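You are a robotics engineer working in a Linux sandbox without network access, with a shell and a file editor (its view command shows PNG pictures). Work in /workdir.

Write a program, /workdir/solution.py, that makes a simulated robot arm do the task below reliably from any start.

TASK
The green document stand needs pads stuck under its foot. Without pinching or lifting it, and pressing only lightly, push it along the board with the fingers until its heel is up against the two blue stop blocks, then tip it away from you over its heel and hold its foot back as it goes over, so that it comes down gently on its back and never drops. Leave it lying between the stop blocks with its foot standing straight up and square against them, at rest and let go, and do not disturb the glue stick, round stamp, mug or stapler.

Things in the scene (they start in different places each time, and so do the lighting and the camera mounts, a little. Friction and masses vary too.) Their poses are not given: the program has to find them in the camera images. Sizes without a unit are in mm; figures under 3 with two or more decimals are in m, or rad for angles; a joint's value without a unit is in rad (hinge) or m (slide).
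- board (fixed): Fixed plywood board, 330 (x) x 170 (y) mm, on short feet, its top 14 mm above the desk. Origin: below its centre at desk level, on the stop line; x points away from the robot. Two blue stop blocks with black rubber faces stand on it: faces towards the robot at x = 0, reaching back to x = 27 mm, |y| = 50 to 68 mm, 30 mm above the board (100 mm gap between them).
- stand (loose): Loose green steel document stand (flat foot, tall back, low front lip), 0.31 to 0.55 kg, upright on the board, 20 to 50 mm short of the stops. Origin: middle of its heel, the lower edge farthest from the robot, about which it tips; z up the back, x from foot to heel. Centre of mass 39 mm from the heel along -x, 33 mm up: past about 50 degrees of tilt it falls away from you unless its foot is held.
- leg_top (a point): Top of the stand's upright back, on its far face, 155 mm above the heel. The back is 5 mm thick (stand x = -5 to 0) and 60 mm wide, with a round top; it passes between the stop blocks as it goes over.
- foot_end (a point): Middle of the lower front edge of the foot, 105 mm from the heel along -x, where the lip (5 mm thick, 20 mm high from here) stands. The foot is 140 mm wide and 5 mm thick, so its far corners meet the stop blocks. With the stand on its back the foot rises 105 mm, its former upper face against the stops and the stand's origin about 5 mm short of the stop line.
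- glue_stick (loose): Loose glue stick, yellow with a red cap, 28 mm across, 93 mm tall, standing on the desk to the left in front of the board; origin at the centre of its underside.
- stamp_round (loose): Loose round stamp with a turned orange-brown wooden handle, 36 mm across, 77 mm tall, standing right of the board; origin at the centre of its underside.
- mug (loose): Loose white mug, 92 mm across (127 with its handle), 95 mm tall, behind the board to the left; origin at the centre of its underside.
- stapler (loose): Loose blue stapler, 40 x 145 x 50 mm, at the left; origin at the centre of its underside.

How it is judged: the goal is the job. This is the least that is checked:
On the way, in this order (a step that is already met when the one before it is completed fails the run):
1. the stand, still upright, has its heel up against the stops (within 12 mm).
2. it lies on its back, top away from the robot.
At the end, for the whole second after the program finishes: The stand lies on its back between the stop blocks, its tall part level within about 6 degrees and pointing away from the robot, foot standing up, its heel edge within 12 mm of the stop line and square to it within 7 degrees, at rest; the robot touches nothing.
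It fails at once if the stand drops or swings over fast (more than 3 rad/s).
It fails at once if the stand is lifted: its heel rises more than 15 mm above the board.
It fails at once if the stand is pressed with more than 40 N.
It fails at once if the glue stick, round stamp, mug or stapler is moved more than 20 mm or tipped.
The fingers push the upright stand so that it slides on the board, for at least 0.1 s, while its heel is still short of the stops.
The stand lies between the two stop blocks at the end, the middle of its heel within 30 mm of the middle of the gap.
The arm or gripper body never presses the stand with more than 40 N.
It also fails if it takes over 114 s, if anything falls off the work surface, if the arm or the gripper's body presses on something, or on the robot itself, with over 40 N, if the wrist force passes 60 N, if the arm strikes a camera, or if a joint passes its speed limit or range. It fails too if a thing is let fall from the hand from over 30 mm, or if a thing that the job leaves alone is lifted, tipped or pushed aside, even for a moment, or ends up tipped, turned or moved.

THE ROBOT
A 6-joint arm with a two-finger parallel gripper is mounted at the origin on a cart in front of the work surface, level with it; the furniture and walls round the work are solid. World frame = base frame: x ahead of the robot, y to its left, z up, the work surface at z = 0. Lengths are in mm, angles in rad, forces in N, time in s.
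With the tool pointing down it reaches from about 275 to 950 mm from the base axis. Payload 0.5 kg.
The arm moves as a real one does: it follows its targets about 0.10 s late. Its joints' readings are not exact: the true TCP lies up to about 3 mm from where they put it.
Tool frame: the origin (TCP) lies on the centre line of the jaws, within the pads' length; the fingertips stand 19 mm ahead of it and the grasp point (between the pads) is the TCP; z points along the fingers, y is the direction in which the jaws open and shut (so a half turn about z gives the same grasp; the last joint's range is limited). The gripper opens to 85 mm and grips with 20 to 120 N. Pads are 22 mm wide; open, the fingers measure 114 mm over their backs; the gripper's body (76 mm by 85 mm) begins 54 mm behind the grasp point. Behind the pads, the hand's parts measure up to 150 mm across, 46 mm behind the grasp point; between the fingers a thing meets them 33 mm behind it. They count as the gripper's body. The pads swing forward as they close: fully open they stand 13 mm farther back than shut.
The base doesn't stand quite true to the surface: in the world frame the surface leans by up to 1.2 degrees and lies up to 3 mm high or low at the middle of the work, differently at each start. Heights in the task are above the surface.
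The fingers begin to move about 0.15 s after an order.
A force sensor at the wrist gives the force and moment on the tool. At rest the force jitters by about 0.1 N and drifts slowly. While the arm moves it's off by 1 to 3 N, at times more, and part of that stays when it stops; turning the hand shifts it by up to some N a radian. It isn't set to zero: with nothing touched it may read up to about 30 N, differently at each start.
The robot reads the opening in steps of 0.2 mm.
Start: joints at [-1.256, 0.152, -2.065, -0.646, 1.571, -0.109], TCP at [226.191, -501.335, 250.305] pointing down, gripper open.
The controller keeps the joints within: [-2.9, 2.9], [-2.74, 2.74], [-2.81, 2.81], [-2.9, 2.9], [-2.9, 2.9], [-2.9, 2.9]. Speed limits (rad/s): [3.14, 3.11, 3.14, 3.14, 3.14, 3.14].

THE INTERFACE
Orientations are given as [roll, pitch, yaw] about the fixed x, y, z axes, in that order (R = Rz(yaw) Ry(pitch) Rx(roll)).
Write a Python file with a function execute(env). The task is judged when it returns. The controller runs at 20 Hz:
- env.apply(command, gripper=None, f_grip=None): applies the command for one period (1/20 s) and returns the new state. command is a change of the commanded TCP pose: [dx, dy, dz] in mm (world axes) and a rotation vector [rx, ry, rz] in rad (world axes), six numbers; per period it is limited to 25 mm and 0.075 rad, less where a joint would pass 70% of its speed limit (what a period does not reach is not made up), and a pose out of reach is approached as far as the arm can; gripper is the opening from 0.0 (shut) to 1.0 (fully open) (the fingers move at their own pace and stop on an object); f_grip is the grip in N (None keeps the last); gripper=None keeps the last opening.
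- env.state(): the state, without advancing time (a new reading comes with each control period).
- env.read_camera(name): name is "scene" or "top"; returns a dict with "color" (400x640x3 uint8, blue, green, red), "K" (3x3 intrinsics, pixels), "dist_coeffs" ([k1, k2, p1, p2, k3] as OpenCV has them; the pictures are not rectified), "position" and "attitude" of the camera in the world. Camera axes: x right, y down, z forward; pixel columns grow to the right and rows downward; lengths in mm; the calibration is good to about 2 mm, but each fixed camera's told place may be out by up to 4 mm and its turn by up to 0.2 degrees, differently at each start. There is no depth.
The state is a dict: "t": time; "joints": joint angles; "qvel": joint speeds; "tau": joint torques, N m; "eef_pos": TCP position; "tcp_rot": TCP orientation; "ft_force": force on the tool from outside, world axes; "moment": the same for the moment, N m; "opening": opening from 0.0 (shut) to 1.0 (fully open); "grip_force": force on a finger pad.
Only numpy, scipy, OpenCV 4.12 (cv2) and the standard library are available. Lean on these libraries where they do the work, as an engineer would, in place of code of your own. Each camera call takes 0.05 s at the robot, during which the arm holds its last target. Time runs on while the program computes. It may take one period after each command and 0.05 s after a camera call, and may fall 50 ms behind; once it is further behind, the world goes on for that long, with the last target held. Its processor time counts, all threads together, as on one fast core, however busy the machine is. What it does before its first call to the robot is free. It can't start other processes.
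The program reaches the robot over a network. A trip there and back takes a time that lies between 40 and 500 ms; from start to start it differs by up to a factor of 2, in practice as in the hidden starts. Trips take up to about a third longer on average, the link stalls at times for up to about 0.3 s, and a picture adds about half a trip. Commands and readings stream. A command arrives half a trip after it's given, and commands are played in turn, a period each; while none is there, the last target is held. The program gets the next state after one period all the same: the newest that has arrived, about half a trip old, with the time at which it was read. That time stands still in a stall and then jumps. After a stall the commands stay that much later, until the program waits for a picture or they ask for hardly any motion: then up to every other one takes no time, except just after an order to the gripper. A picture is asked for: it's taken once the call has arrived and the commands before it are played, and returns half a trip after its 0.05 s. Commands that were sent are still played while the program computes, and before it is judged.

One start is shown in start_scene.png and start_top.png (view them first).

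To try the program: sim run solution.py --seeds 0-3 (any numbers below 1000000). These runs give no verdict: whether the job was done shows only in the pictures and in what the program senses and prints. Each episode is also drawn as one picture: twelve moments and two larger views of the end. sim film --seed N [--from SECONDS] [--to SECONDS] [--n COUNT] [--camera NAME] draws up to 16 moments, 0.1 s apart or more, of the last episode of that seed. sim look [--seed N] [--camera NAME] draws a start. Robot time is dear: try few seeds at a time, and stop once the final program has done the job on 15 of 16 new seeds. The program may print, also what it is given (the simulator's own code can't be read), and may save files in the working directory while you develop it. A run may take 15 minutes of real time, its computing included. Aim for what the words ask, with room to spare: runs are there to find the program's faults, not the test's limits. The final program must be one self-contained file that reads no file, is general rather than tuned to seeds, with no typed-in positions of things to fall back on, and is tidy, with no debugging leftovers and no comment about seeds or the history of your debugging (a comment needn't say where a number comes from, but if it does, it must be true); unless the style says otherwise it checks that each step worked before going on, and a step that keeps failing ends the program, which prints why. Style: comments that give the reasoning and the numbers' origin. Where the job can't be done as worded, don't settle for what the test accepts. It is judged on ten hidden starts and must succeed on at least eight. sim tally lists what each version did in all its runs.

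View /workdir/start_scene.png

View /workdir/start_top.png

```bash
cd /workdir; ls -la; sim --help; sim run --help; sim film --help; sim look --help; nproc; python3 -V
```

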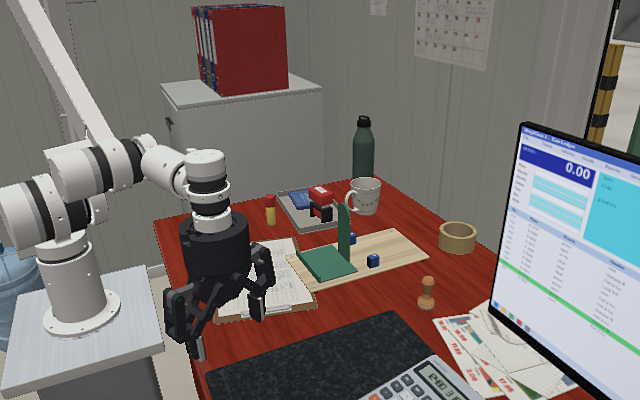

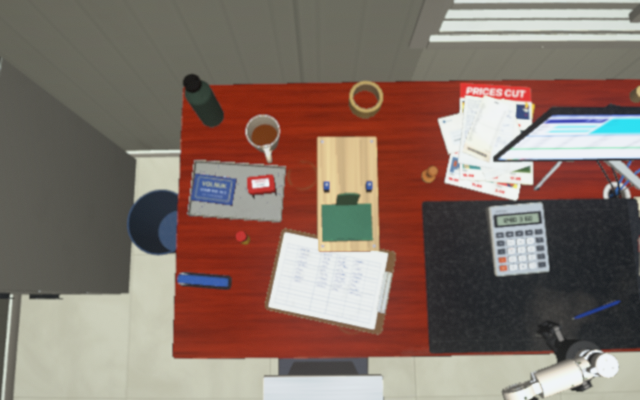

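```text
total 668
drwxr-xr-x  3 agent agent   4096 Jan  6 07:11 .
drwxr-xr-x 23 root  root    4096 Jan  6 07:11 ..
drwxr-xr-x  2 agent agent   4096 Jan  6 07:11 pics
-rw-r--r--  1 agent agent 381630 Jan  1  1970 start_scene.png
-rw-r--r--  1 agent agent 284130 Jan  1  1970 start_top.png
usage: sim [-h] {run,look,film,tally} ...

positional arguments:
  {run,look,film,tally}

options:
  -h, --help            show this help message and exit
usage: sim run [-h] [--seeds SEEDS] [--film] program

positional arguments:
  program

options:
  -h, --help     show this help message and exit
  --seeds SEEDS
  --film
usage: sim film [-h] [--seed SEED] [--from START] [--to STOP] [--n N]
                [--camera CAMERA]

options:
  -h, --help       show this help message and exit
  --seed SEED
  --from START
  --to STOP
  --n N
  --camera CAMERA
usage: sim look [-h] [--seed SEED] [--camera CAMERA]

options:
  -h, --help       show this help message and exit
  --seed SEED
  --camera CAMERA
4
Python 3.13.15
```

```bash
cd /workdir; mkdir -p dev data; cat > dev/probe.py <<'E'
import pickle, time, numpy as np, os
def execute(env):
    s=env.state(); print(s)
    out={'s':s}
    for n in ('scene','top'):
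        out[n]=[env.read_camera(n) for _ in range(2)]
        c=out[n][0]
        print(n,{k:v for k,v in c.items() if k!='color'}, env.state()['t'])
    for i in range(5): print(env.apply([0]*6)['t'])
    k=len(os.listdir('/workdir/data'))
    pickle.dump(out,open('/workdir/data/p%d.pkl'%k,'wb'))
E
sim run dev/probe.py --seeds 0-1; ls data pics; sim look --seed 2; ls pics
```

```text
seed 0: ran (3.11 s)
  peaks (forces smoothed over 0.04 s; joint_speed as a share of its limit): {'wrist_N': 0.08, 'joint_speed': 0.0}
  printed:
    {'t': 0.0, 'joints': array([-1.25620856,  0.15213892, -2.06584277, -0.64534274,  1.57080124,
           -0.10923204]), 'qvel': array([ 0.00066705, -0.00065006, -0.00186614, -0.00142726, -0.00185588,
           -0.00021642]), 'tau': array([-3.44603404e-02, -1.27227591e+01,  1.26797876e+01, -2.09664944e+00,
           -1.12228978e-02,  1.92497461e-02]), 'eef_pos': array([ 226.03926833, -500.88217307,  249.6468671 ]), 'tcp_rot': array([-3.14138690e+00,  1.83110262e-03, -1.14697633e+00]), 'ft_force': array([  3.22600952,   6.14967615, -10.29747211]), 'moment': array([ 0.19598425, -0.01210249,  0.05475498]), 'grip_force': 0.0, 'opening': 0.9995316159250585}
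    scene {'K': array([[463.96860266,   0.        , 320.36441675],
           [  0.        , 463.96860266, 208.62663671],
           [  0.        ,   0.        ,   1.        ]]), 'dist_coeffs': array([-0.04336092,  0.        ,  0.        ,  0.        ,  0.        ]), 'position': array([ 143.64911483, -975.88693275,  628.80875396]), 'attitude': array([-2.01720371,  0.03295952, -0.4326809 ])} 0.65
    top {'K': array([[506.7429213 ,   0.        , 312.33310016],
           [  0.        , 506.7429213 , 197.77536161],
           [  0.        ,   0.        ,   1.        ]]), 'dist_coeffs': array([-0.049342,  0.      ,  0.      ,  0.      ,  0.      ]), 'position': array([ 347.81841902,    6.67331283, 1414.04901072]), 'attitude': array([-2.95136932,  0.00852832, -1.56679708])} 1.325
    1.3917
    1.425
    1.4833
    1.5417
    1.5833
seed 1: ran (3.2 s)
  peaks (forces smoothed over 0.04 s; joint_speed as a share of its limit): {'wrist_N': 0.09, 'joint_speed': 0.0}
  printed:
    {'t': 0.0, 'joints': array([-1.25620729,  0.15215509, -2.06586004, -0.64535856,  1.57079517,
           -0.1091924 ]), 'qvel': array([-0.00022738,  0.00053195, -0.00156979,  0.0003995 ,  0.00199443,
            0.00165207]), 'tau': array([  0.24985763, -12.88337707,  12.64428293,  -2.08430974,
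             0.05803388,   0.04480522]), 'eef_pos': array([ 226.03732277, -500.87777332,  249.6321639 ]), 'tcp_rot': array([-3.14139108e+00,  1.84929234e-03, -1.14701470e+00]), 'ft_force': array([ 0.90177756, -5.89882422, -2.65631803]), 'moment': array([0.01927307, 0.00475549, 0.00437789]), 'grip_force': 0.0, 'opening': 0.9995316159250585}
    scene {'K': array([[463.96860266,   0.        , 320.36441675],
           [  0.        , 463.96860266, 208.62663671],
           [  0.        ,   0.        ,   1.        ]]), 'dist_coeffs': array([-0.04336092,  0.        ,  0.        ,  0.        ,  0.        ]), 'position': array([ 169.4267454 , -950.32039339,  649.3411932 ]), 'attitude': array([-2.0371495 ,  0.01692246, -0.43565219])} 0.675
    top {'K': array([[506.7429213 ,   0.        , 312.33310016],
           [  0.        , 506.7429213 , 197.77536161],
           [  0.        ,   0.        ,   1.        ]]), 'dist_coeffs': array([-0.049342,  0.      ,  0.      ,  0.      ,  0.      ]), 'position': array([ 372.93073007,   12.51214661, 1411.87228422]), 'attitude': array([-2.99218275, -0.00633875, -1.58983614])} 1.4333
    1.4583
    1.5083
    1.5417
    1.625
    1.6833
seed 0 drawn, picture: /workdir/pics/film_2_0.png
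seed 1 drawn, picture: /workdir/pics/film_2_1.png
2 run
data:
p0.pkl
p1.pkl

pics:
film_2_0.png
film_2_1.png
picture: /workdir/pics/look_1.png
film_2_0.png
film_2_1.png
look_1.png
```

```bash
cd /workdir; cat > dev/crop.py <<'E'
import pickle,cv2,numpy as np,sys
rows=[]
for k in sys.argv[1:]:
    d=pickle.load(open(f'data/p{k}.pkl','rb'))
    a=d['scene'][0]['color'][170:320,250:450]; b=d['top'][0]['color'][120:270,250:450]
    rows.append(np.hstack([cv2.resize(x,None,fx=4.5,fy=4.5,interpolation=cv2.INTER_NEAREST) for x in (a,b)]))
cv2.imwrite('pics/crop.png',np.vstack(rows))
E
python3 dev/crop.py 0 1
```

View /workdir/pics/crop.png

View /workdir/pics/film_2_0.png

View /workdir/pics/look_1.png

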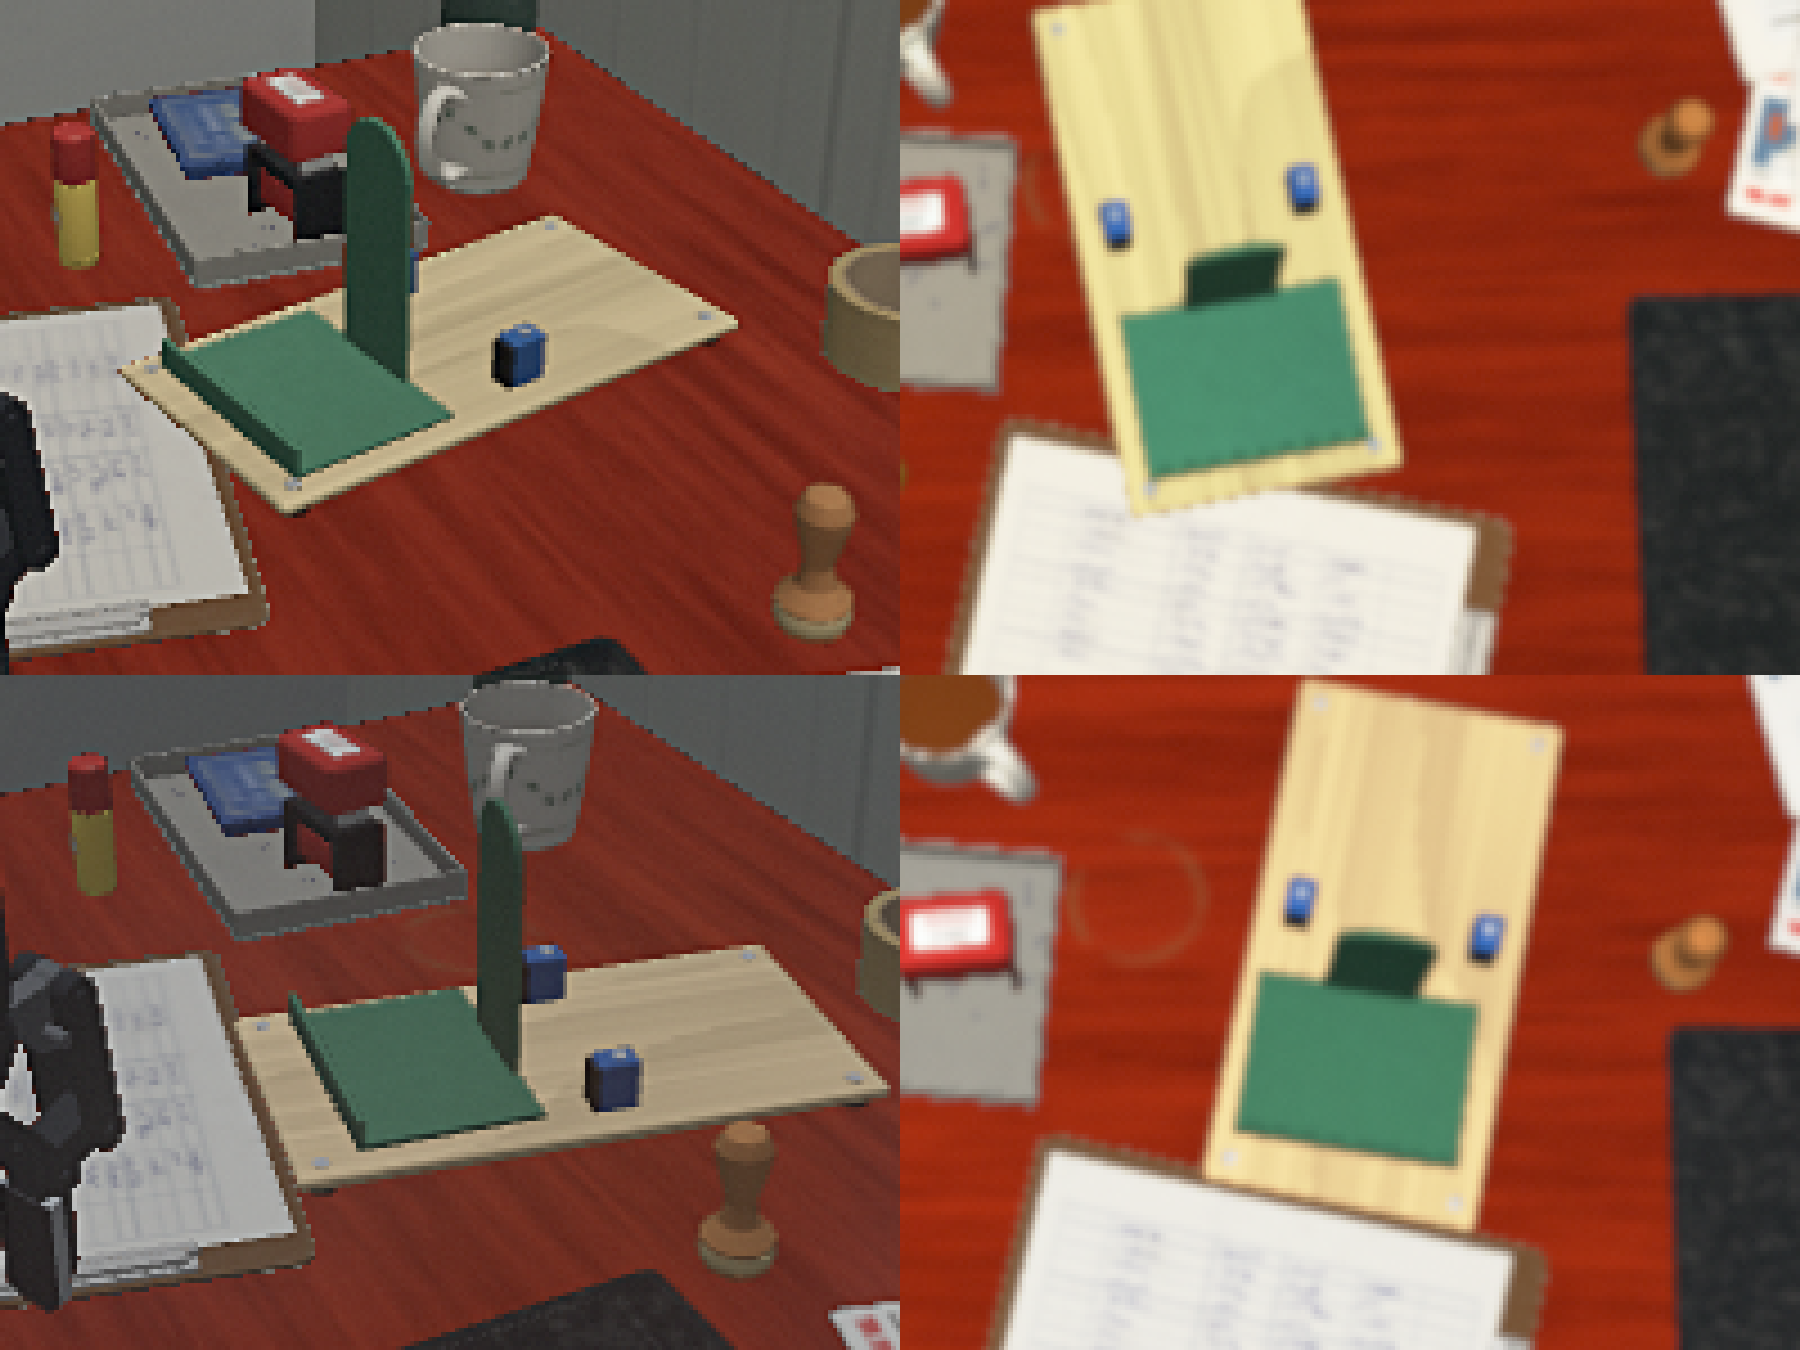

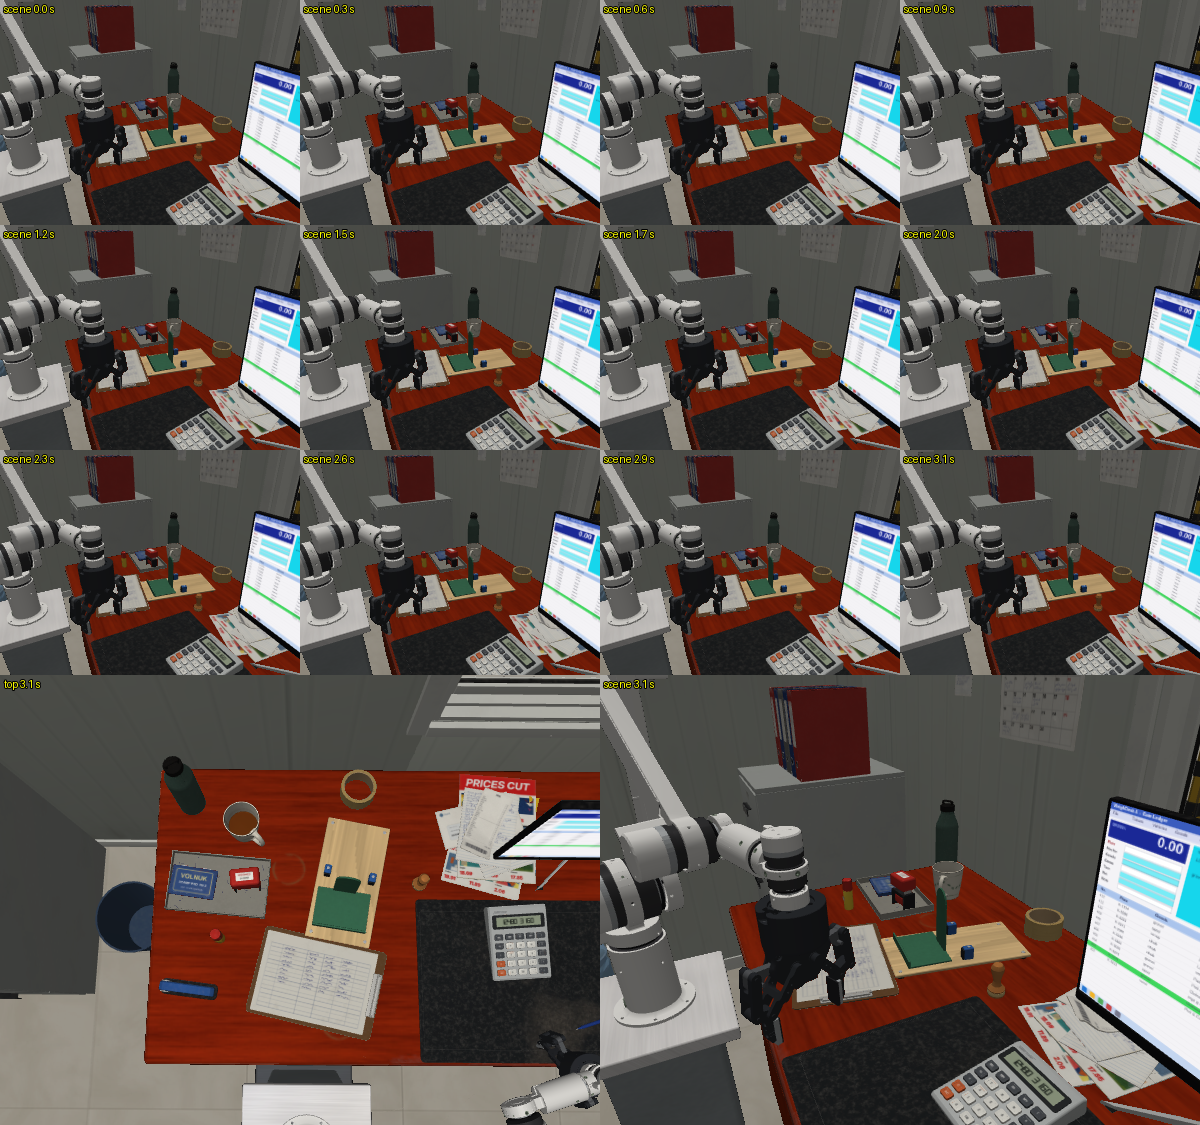

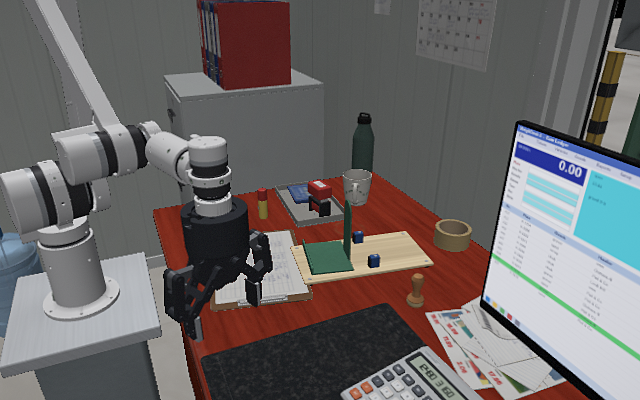

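```bash
cd /workdir; cat > dev/col.py <<'E'
import pickle,cv2,numpy as np
rows=[]
for k in (0,1):
    d=pickle.load(open(f'data/p{k}.pkl','rb'))
    for n in ('scene','top'):
        im=d[n][0]['color'].astype(np.float32)
        print(n,np.std(im-d[n][1]['color']))
        b,g,r=cv2.split(im)
        s=b+g+r+30
        gr=(g-np.maximum(r,b))/s; bl=(b-np.maximum(r,g))/s
        rows.append(np.hstack([np.clip(gr*1500,0,255),np.clip(bl*1000,0,255)]))
cv2.imwrite('pics/col.png',np.vstack(rows))
d=pickle.load(open(f'data/p0.pkl','rb'))
im=d['top'][0]['color']
print(im[205,294:304]); print(im[158:172,339]); print(im[170:192,324])
E
python3 dev/col.py; python3 -c "import mujoco"; python3 -c "import matplotlib; print('mpl')"
```

View /workdir/pics/col.png

```text
scene 2.1297688
top 1.0298022
scene 2.137756
top 1.0027046
[[ 45  75 155]
 [ 94 141 184]
 [138 202 226]
 [159 227 239]
 [163 229 242]
 [160 227 240]
 [145 209 225]
 [122 170 161]
 [111 146  98]
 [111 144  77]]
[[187 148 125]
 [189 162 144]
 [187 152 129]
 [188 130  96]
 [187 113  64]
 [173 100  51]
 [134  78  42]
 [ 79  51  36]
 [ 50  59  62]
 [ 84 122 134]
 [128 185 205]
 [150 217 232]
 [155 222 235]
 [156 222 235]]
[[154 222 236]
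 [154 222 236]
 [154 222 236]
 [148 214 227]
 [131 185 179]
 [106 146 113]
 [ 77 103  62]
 [ 51  69  38]
 [ 41  56  33]
 [ 39  54  31]
 [ 40  54  31]
 [ 40  54  30]
 [ 40  55  30]
 [ 41  54  32]
 [ 40  54  31]
 [ 44  59  32]
 [ 66  86  47]
 [ 92 120  64]
 [106 138  73]
 [109 141  75]
 [111 142  77]
 [110 141  75]]
[ WARN:0@0.679] global loadsave.cpp:1063 imwrite_ Unsupported depth image for selected encoder is fallbacked to CV_8U.
Traceback (most recent call last):
  File "<string>", line 1, in <module>
    import matplotlib; print('mpl')
    ^^^^^^^^^^^^^^^^^
ModuleNotFoundError: No module named 'matplotlib'
```

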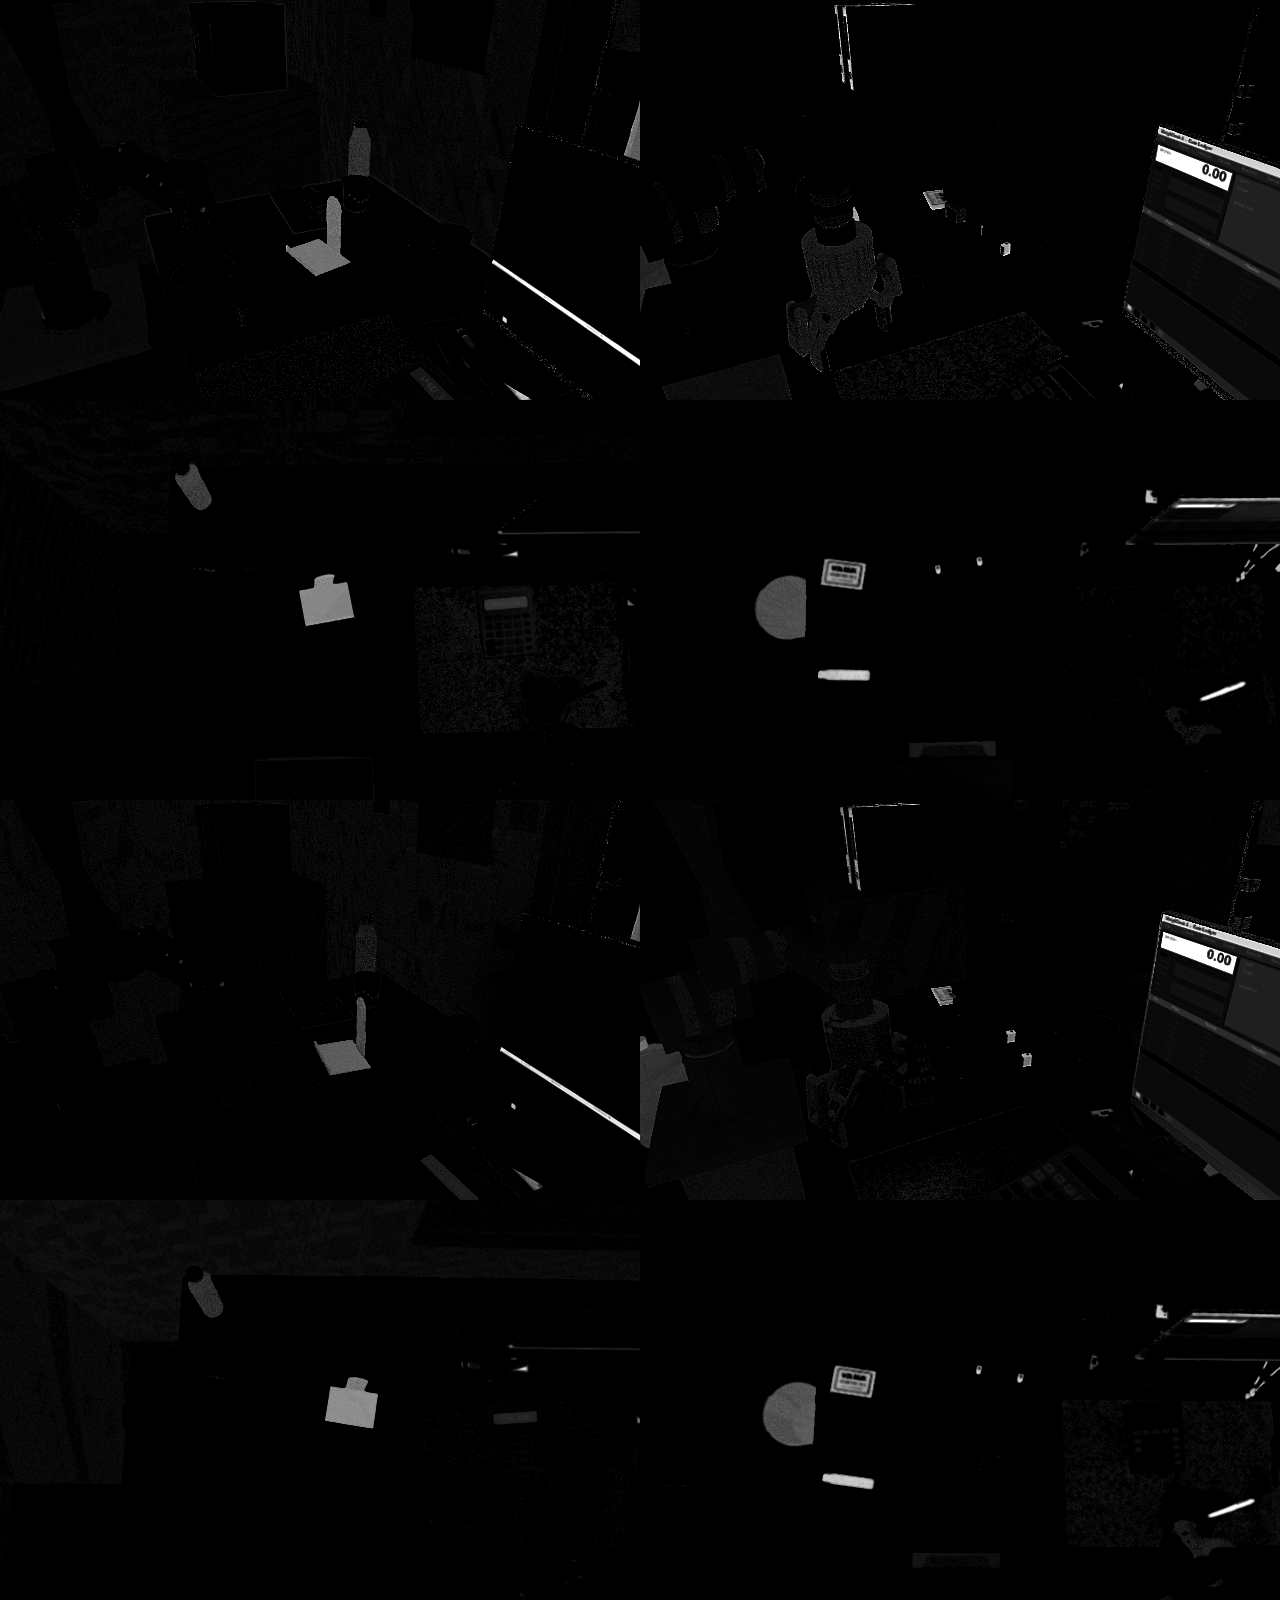

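```bash
cd /workdir; cat > dev/vis.py <<'E'
import itertools

import cv2
import numpy as np
from scipy.optimize import least_squares
from scipy.spatial.transform import Rotation

BOARD_TOP = 14.0


class Failure(Exception):
    """A step did not work; the message says why."""


def box(xs, ys, zs):
    return np.array(list(itertools.product(xs, ys, zs)), float)


def rot_y(a):
    return Rotation.from_euler("y", a).as_matrix()


def rot_z(a):
    return Rotation.from_euler("z", a).as_matrix()


_BACK_OUTLINE = [(-30, 0), (30, 0)] + [
    (30 * np.cos(a), 125 + 30 * np.sin(a)) for a in np.linspace(0, np.pi, 11)]
STAND_PARTS = [box((-105, 0), (-70, 70), (0, 5)),
               box((-105, -100), (-70, 70), (0, 20)),
               np.array([(x, y, z) for x in (-5, 0) for y, z in _BACK_OUTLINE])]
STOP_PARTS = [box((0, 27), ys, (0, 30)) for ys in ((50, 68), (-68, -50))]


class View:
    """One picture with its camera model."""

    def __init__(self, shot):
        self.K = np.asarray(shot["K"], float)
        self.dist = np.asarray(shot["dist_coeffs"], float)
        self.pos = np.asarray(shot["position"], float)
        self.R = Rotation.from_euler("xyz", shot["attitude"]).as_matrix()
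        b, g, r = cv2.split(shot["color"].astype(np.float32))
        total = b + g + r + 30
        self.green = (g - np.maximum(r, b)) / total
        self.blue = (b - np.maximum(r, g)) / total

    def project(self, points):
        local = (np.asarray(points, float) - self.pos) @ self.R
        return cv2.projectPoints(local, np.zeros(3), np.zeros(3), self.K, self.dist)[0][:, 0]

    def on_plane(self, pixel, z):
        xy = cv2.undistortPoints(np.array([[pixel]], float), self.K, self.dist)[0, 0]
        ray = self.R @ [xy[0], xy[1], 1.0]
        return self.pos + ray * (z - self.pos[2]) / ray[2]

    def blobs(self, mask, z):
        n, _, stats, centres = cv2.connectedComponentsWithStats(mask.astype(np.uint8))
        out = []
        for i in range(1, n):
            p = self.on_plane(centres[i], z)
            mm_per_px = np.linalg.norm(p - self.pos) / self.K[0, 0]
            out.append((p, stats[i, cv2.CC_STAT_AREA] * mm_per_px ** 2))
        return out


def find_board(top):
    greens = [p for p, a in top.blobs(top.green > 0.03, BOARD_TOP) if 9000 < a < 30000]
    blues = [p for p, a in top.blobs(top.blue > 0.05, BOARD_TOP + 30) if 100 < a < 1000]
    best=None
    for a, b in itertools.combinations(blues, 2):
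        left, right = (a, b) if a[1] > b[1] else (b, a)
        across = left - right
        yaw = np.arctan2(-across[0], across[1])
        mid = (a+b)/2
        for g in greens:
            rel = rot_z(yaw).T @ (g-mid)
            if abs(np.linalg.norm(across)-118) < 10 and -160<rel[0]<0 and abs(rel[1])<40:
                print('cand',np.linalg.norm(across),rel)
                return mid, yaw, g


def stand_parts(pose):
    x, y, z, yaw, tilt = pose
    R = rot_z(yaw) @ rot_y(tilt)
    return [p @ R.T + (x, y, z) for p in STAND_PARTS]


def silhouette(view, parts, corner, size, zoom=4):
    canvas = np.zeros((size[1] * zoom, size[0] * zoom), np.uint8)
    for part in parts:
        px = (view.project(part) - corner + 0.5) * zoom - 0.5
        cv2.fillConvexPoly(canvas, cv2.convexHull(np.round(px * 16).astype(np.int32)), 255, cv2.LINE_8, 4)
    return cv2.resize(canvas.astype(np.float32) / 255, tuple(size), interpolation=cv2.INTER_AREA)


def fit_stand(view, guess, free):
    guess = np.array(guess, float)
    px = view.project(np.vstack(stand_parts(guess)))
    lo = np.maximum(px.min(0) - 14, 0).astype(int)
    hi = np.minimum(px.max(0) + 14, view.green.shape[::-1]).astype(int)
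    seen = np.clip((view.green[lo[1]:hi[1], lo[0]:hi[0]] - 0.01) / 0.03, 0, 1)
    unit = np.array([1, 1, 1, 0.01, 0.01])[free]

    def drawn(pose):
        return silhouette(view, stand_parts(pose), lo, hi - lo)
    pose = guess
    for blur in (4.0, 1.0):
        start = pose.copy()
        def moved(d):
            p = start.copy(); p[free] += d * unit
            return p
        def residual(d):
            return cv2.GaussianBlur(drawn(moved(d)) - seen, (0, 0), blur).ravel().astype(float)
        def jac(d):
            return np.array([residual(d + e) - residual(d - e) for e in np.eye(len(free))]).T / 2
        pose = moved(least_squares(residual, np.zeros(len(free)), jac, method='lm', max_nfev=8, xtol=1e-2, ftol=1e-3).x)
    m = drawn(pose)
    return pose, np.minimum(m, seen).sum() / np.maximum(m, seen).sum()
E
cat > dev/tv.py <<'E'
import sys,pickle,time; sys.path.insert(0,'dev')
from vis import *
np.set_printoptions(precision=3,suppress=True)
rows=[]
for k in (0,1):
    d=pickle.load(open(f'data/p{k}.pkl','rb'))
    for j in (0,1):
        t=time.process_time()
        top=View(d['top'][j]); sc=View(d['scene'][j])
        mid,yaw,g=find_board(top)
        o=mid-rot_z(yaw)@[15,0,30]
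        h=g+rot_z(yaw)@[48,0,0]
        p,q=fit_stand(top,[*h,yaw,0],[0,1,3])
        p2,q2=fit_stand(sc,p,[0,1,3,4])
        print(o,yaw,p,q,rot_z(yaw).T@(p[:3]-o),p2,q2,time.process_time()-t)
    row=[]
    for v,n,pp in((top,'top',p),(sc,'scene',p2)):
        im=cv2.resize(d[n][1]['color'],None,fx=8,fy=8,interpolation=cv2.INTER_NEAREST)
        for part in stand_parts(pp)+[s@rot_z(yaw).T+o+(pp[:3]-p[:3]) for s in STOP_PARTS]:
            cv2.polylines(im,[cv2.convexHull(((v.project(part)+.5)*8).astype(np.int32))],True,(255,0,255),1)
        c=(v.project([p[:3]])[0]*8).astype(int)
        row.append(im[c[1]-450:c[1]+350,c[0]-400:c[0]+400])
    rows.append(np.hstack(row))
cv2.imwrite('pics/fit.png',np.vstack(rows))
E
python3 dev/tv.py
```

View /workdir/pics/fit.png

```text
cand 116.85485814522093 [-98.675  -1.73  -30.   ]
[655.344 -21.025  14.   ] 0.17843973406559663 [618.309 -29.184  14.      0.169   0.   ] 0.9401344 [-37.895  -1.456   0.   ] [622.875 -34.744  14.      0.13    0.006] 0.9153255 0.5964218080000001
cand 116.85485814522093 [-98.769  -1.676 -30.   ]
[655.344 -21.025  14.   ] 0.17843973406559663 [618.366 -29.161  14.      0.169   0.   ] 0.9406136 [-37.835  -1.444   0.   ] [622.771 -34.875  14.      0.128   0.007] 0.91604435 0.7606529549999999
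cand 116.75131417542636 [-82.439   2.278 -30.   ]
[ 665.405 -106.978   14.   ] -0.20336711342532254 [643.074 -97.533  14.     -0.164   0.   ] 0.90984726 [-23.779   4.74   -0.   ] [644.587 -91.06   14.     -0.201   0.003] 0.9267032 0.28627494300000045
cand 116.7343203584496 [-82.526   2.231 -30.   ]
[ 665.455 -106.984   14.   ] -0.20423341518795687 [642.83  -97.577  14.     -0.165   0.   ] 0.9095479 [-24.063   4.623   0.   ] [644.652 -91.23   14.     -0.203   0.003] 0.92978615 0.2553120990000002
```

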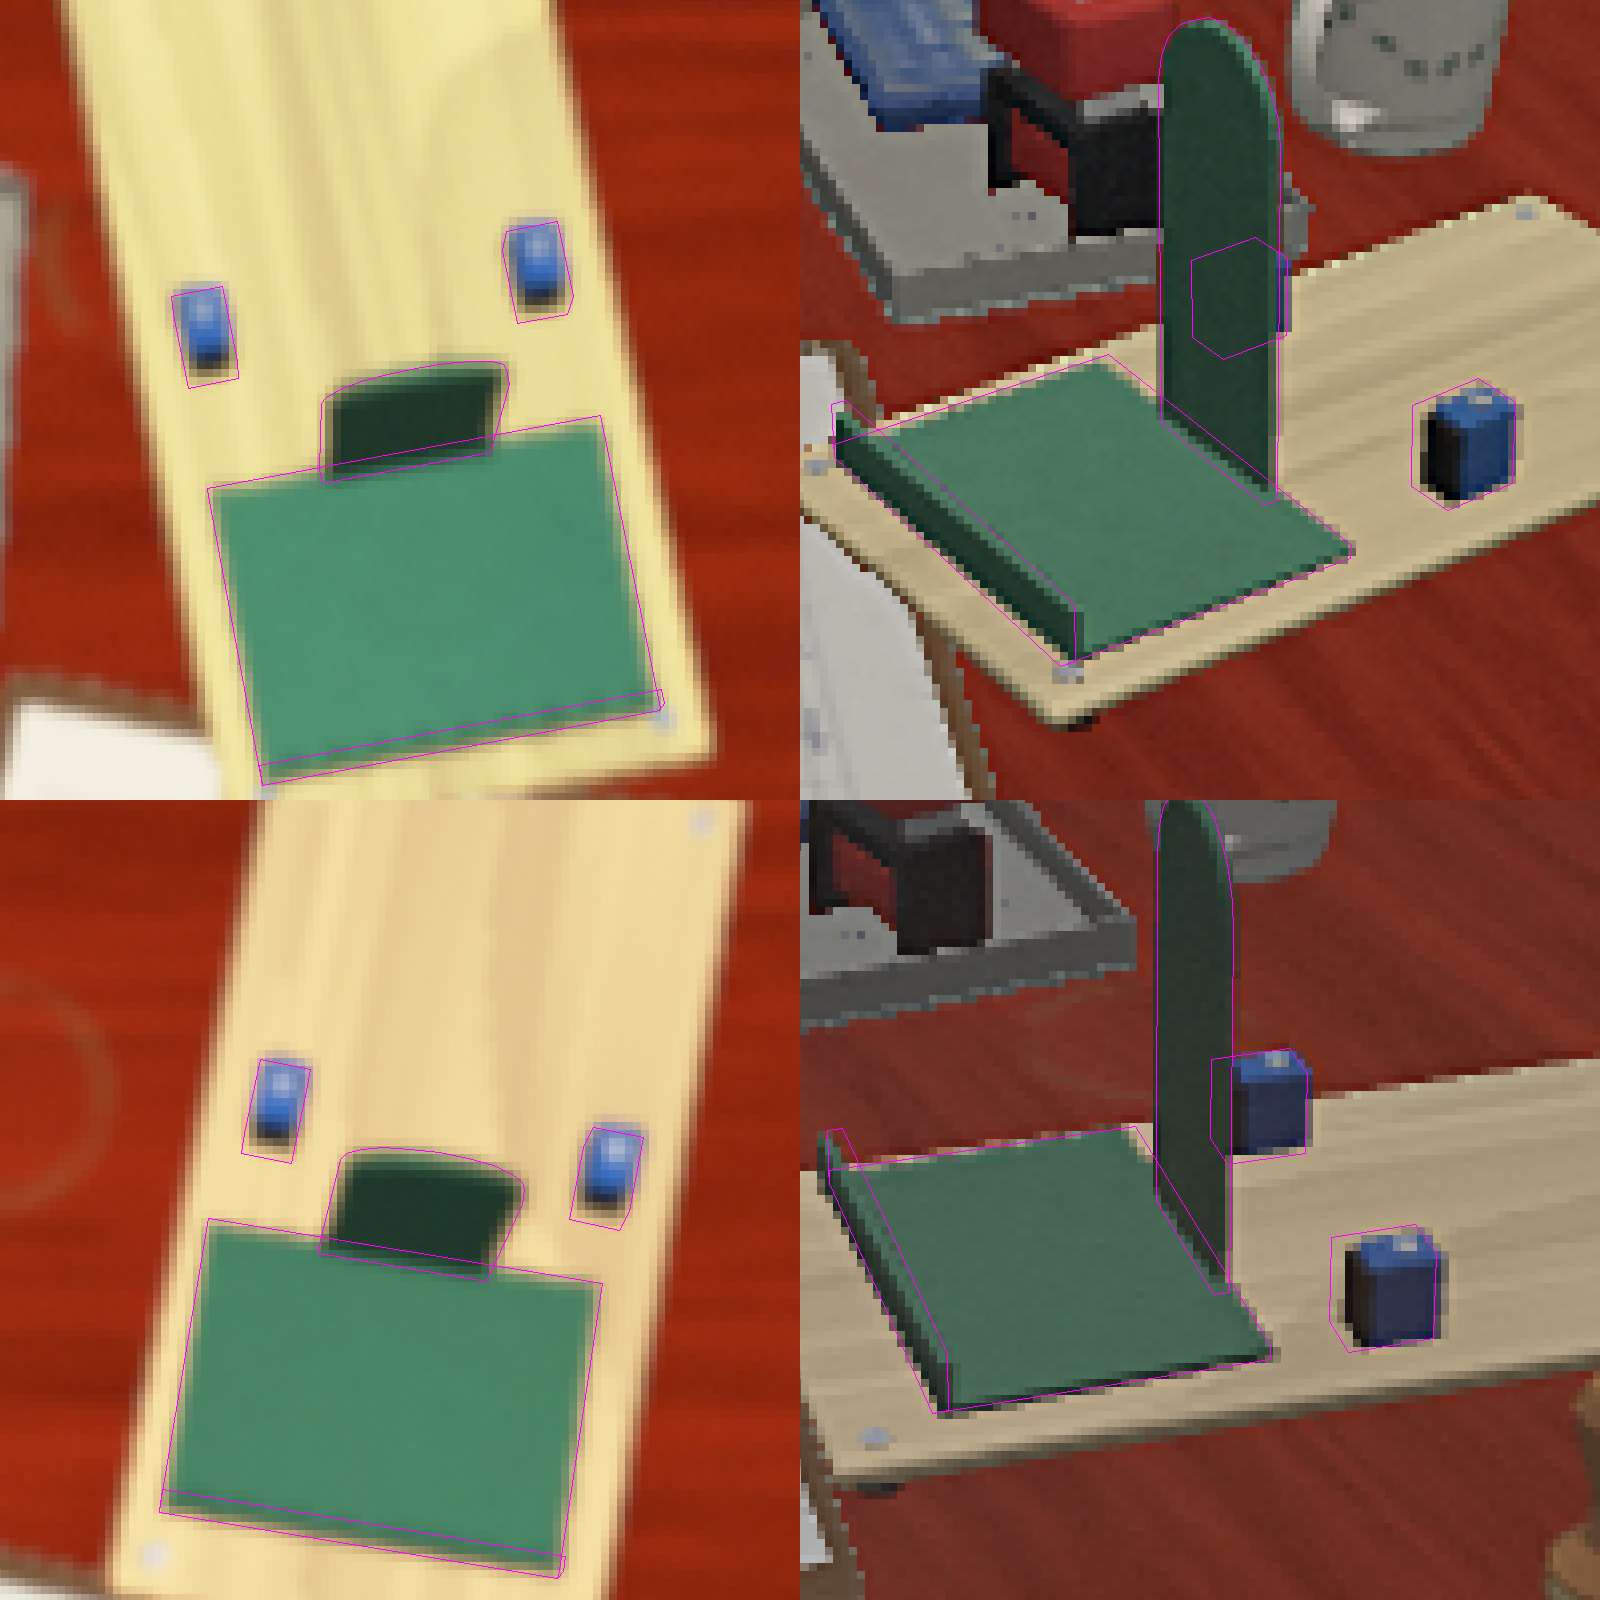

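```bash
cd /workdir; cat > dev/arm0.py <<'E'

import pickle
DOWN = rot_z(-np.pi/2) @ np.diag([1.,-1,-1])
class Arm:
    def __init__(s, env):
        s.env=env; s.s=env.state(); s.log=[]; s.tag=''
        s.p=np.array(s.s['eef_pos']); s.R=Rotation.from_euler('xyz',s.s['tcp_rot']).as_matrix()
        s.o=np.zeros(3); s.B=np.eye(3)
    def step(s,p,R,g=None):
        s.s=s.env.apply(np.r_[p-s.p,Rotation.from_matrix(R@s.R.T).as_rotvec()],gripper=g,f_grip=20)
        s.p,s.R=p,R
        s.log.append(dict(s.s,cmd=s.B.T@(p-s.o),pos=s.B.T@(s.s['eef_pos']-s.o),f=s.B.T@s.s['ft_force'],tag=s.tag))
    def hold(s,n,g=None):
        for _ in range(n): s.step(s.p,s.R,g)
    def go(s,q,lean,v=120,w=0.6,g=None):
        p=s.o+s.B@np.array(q,float); R=s.B@rot_y(lean)@DOWN
        rv=Rotation.from_matrix(R@s.R.T).as_rotvec(); p0,R0=s.p,s.R
        n=int(max(np.linalg.norm(p-p0)/v,np.linalg.norm(rv)/w,0.3)*20*1.5)
        for i in range(1,n+1):
            u=i/n; u=u*u*(3-2*u)
            s.step(p0+u*(p-p0),Rotation.from_rotvec(u*rv).as_matrix()@R0,g)
    def here(s): return s.B.T@(s.p-s.o)
    def touch(s,d,dist,v,thr):
        s.hold(14); f0=np.mean([l['f'] for l in s.log[-5:]],0); d=np.array(d,float)
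        for i in range(int(dist/v*20)):
            s.step(s.p+s.B@d*v/20,s.R)
            if -(s.log[-1]['f']-f0)@d>thr:
                hit=s.log[-1]['pos']; print(s.tag,'hit',hit.round(2),(s.log[-1]['f']-f0).round(2),s.here().round(2)); return hit
        print(s.tag,'no hit'); return s.log[-1]['pos']
E
cat > dev/e1.py <<'E'
def execute(env):
    a=Arm(env); shots={}
    try:
        shots['top']=env.read_camera('top'); top=View(shots['top'])
        mid,yaw,g=find_board(top); o=mid-rot_z(yaw)@[15,0,30]
        p,q=fit_stand(top,[*(g+rot_z(yaw)@[48,0,0]),yaw,0],[0,1,3])
        a.o,a.B=o,rot_z(yaw); h=a.B.T@(p[:3]-o); print(o,yaw,h,p[3]-yaw)
        a.go([64,-66,260],0,v=200); a.go([64,-62,48],0)
        a.tag='ztop'; z=a.touch([0,0,-1],25,3,3)[2]
        a.go(a.here()+[0,0,5],0); a.go([92,-62,z+4],0)
        x=92
        for dep in (4,9,14,19,23,27):
            a.tag='mv'; a.go([x,-62,z-dep],0,v=30)
            a.tag='d%d'%dep; x=a.touch([-1,0,0],22,3,3)[0]+6
            a.tag='mv'; a.go([x,-62,z-dep],0,v=30)
        a.go([100,-62,230],0); L=-np.radians(38)
        a.go([h[0]-100,h[1],230],L,g=0)
        a.go([h[0]-45,h[1],42],L)
        a.tag='foot'; z=a.touch([0,0,-1],30,3,3)[2]
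        a.tag='mv'; a.go([h[0]-38,h[1],z+18],L,v=40)
        a.tag='push'; a.touch([1,0,0],-h[0]+38-22+7,5,14)
        a.hold(10); shots['scene']=env.read_camera('scene')
        a.tag='back'; a.touch([-1,0,0],15,5,14)
        a.hold(10)
    finally:
        pickle.dump((a.log,shots),open('/workdir/data/e1.pkl','wb'))
E
cat dev/vis.py dev/arm0.py dev/e1.py > dev/run1.py; sim run dev/run1.py --seeds 0
```

```text
seed 0: ran (72.14 s)
  peaks (forces smoothed over 0.04 s; joint_speed as a share of its limit): {'wrist_N': 16.4, 'joint_speed': 0.22}
  printed:
    cand 116.75131417542636 [-82.47302598   2.29386558 -30.        ]
    [ 665.405039   -106.97794859   14.        ] -0.20336711342532254 [-2.37604777e+01  4.91109615e+00 -3.55271368e-15] 0.041200269860969446
    ztop hit [ 64.02 -62.38  36.33] [-2.42  0.26  3.32] [ 64.   -62.    34.65]
    d4 hit [ 76.59 -62.41  33.11] [ 3.55  0.06 -2.47] [ 74.9  -62.    32.33]
    d9 hit [ 82.28 -62.46  27.73] [ 4.15 -0.49  2.22] [ 79.14 -62.    27.33]
    d14 hit [ 83.62 -61.82  23.13] [ 3.59 -0.33 -3.01] [ 81.98 -62.    22.33]
    d19 hit [ 83.76 -61.84  18.09] [ 3.17 -0.12 -2.18] [ 81.67 -62.    17.33]
    d23 hit [ 83.85 -62.14  14.09] [ 3.42  0.73 -2.46] [ 82.26 -62.    13.33]
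    d27 hit [ 83.94 -61.85  10.11] [ 3.54 -0.24 -2.68] [ 82.35 -62.     9.33]
    foot hit [-68.46   4.5   25.08] [-2.12  0.02  3.03] [-68.76   4.91  22.8 ]
    push no hit
    back no hit
seed 0 drawn, picture: /workdir/pics/film_3_0.png
1 run
```

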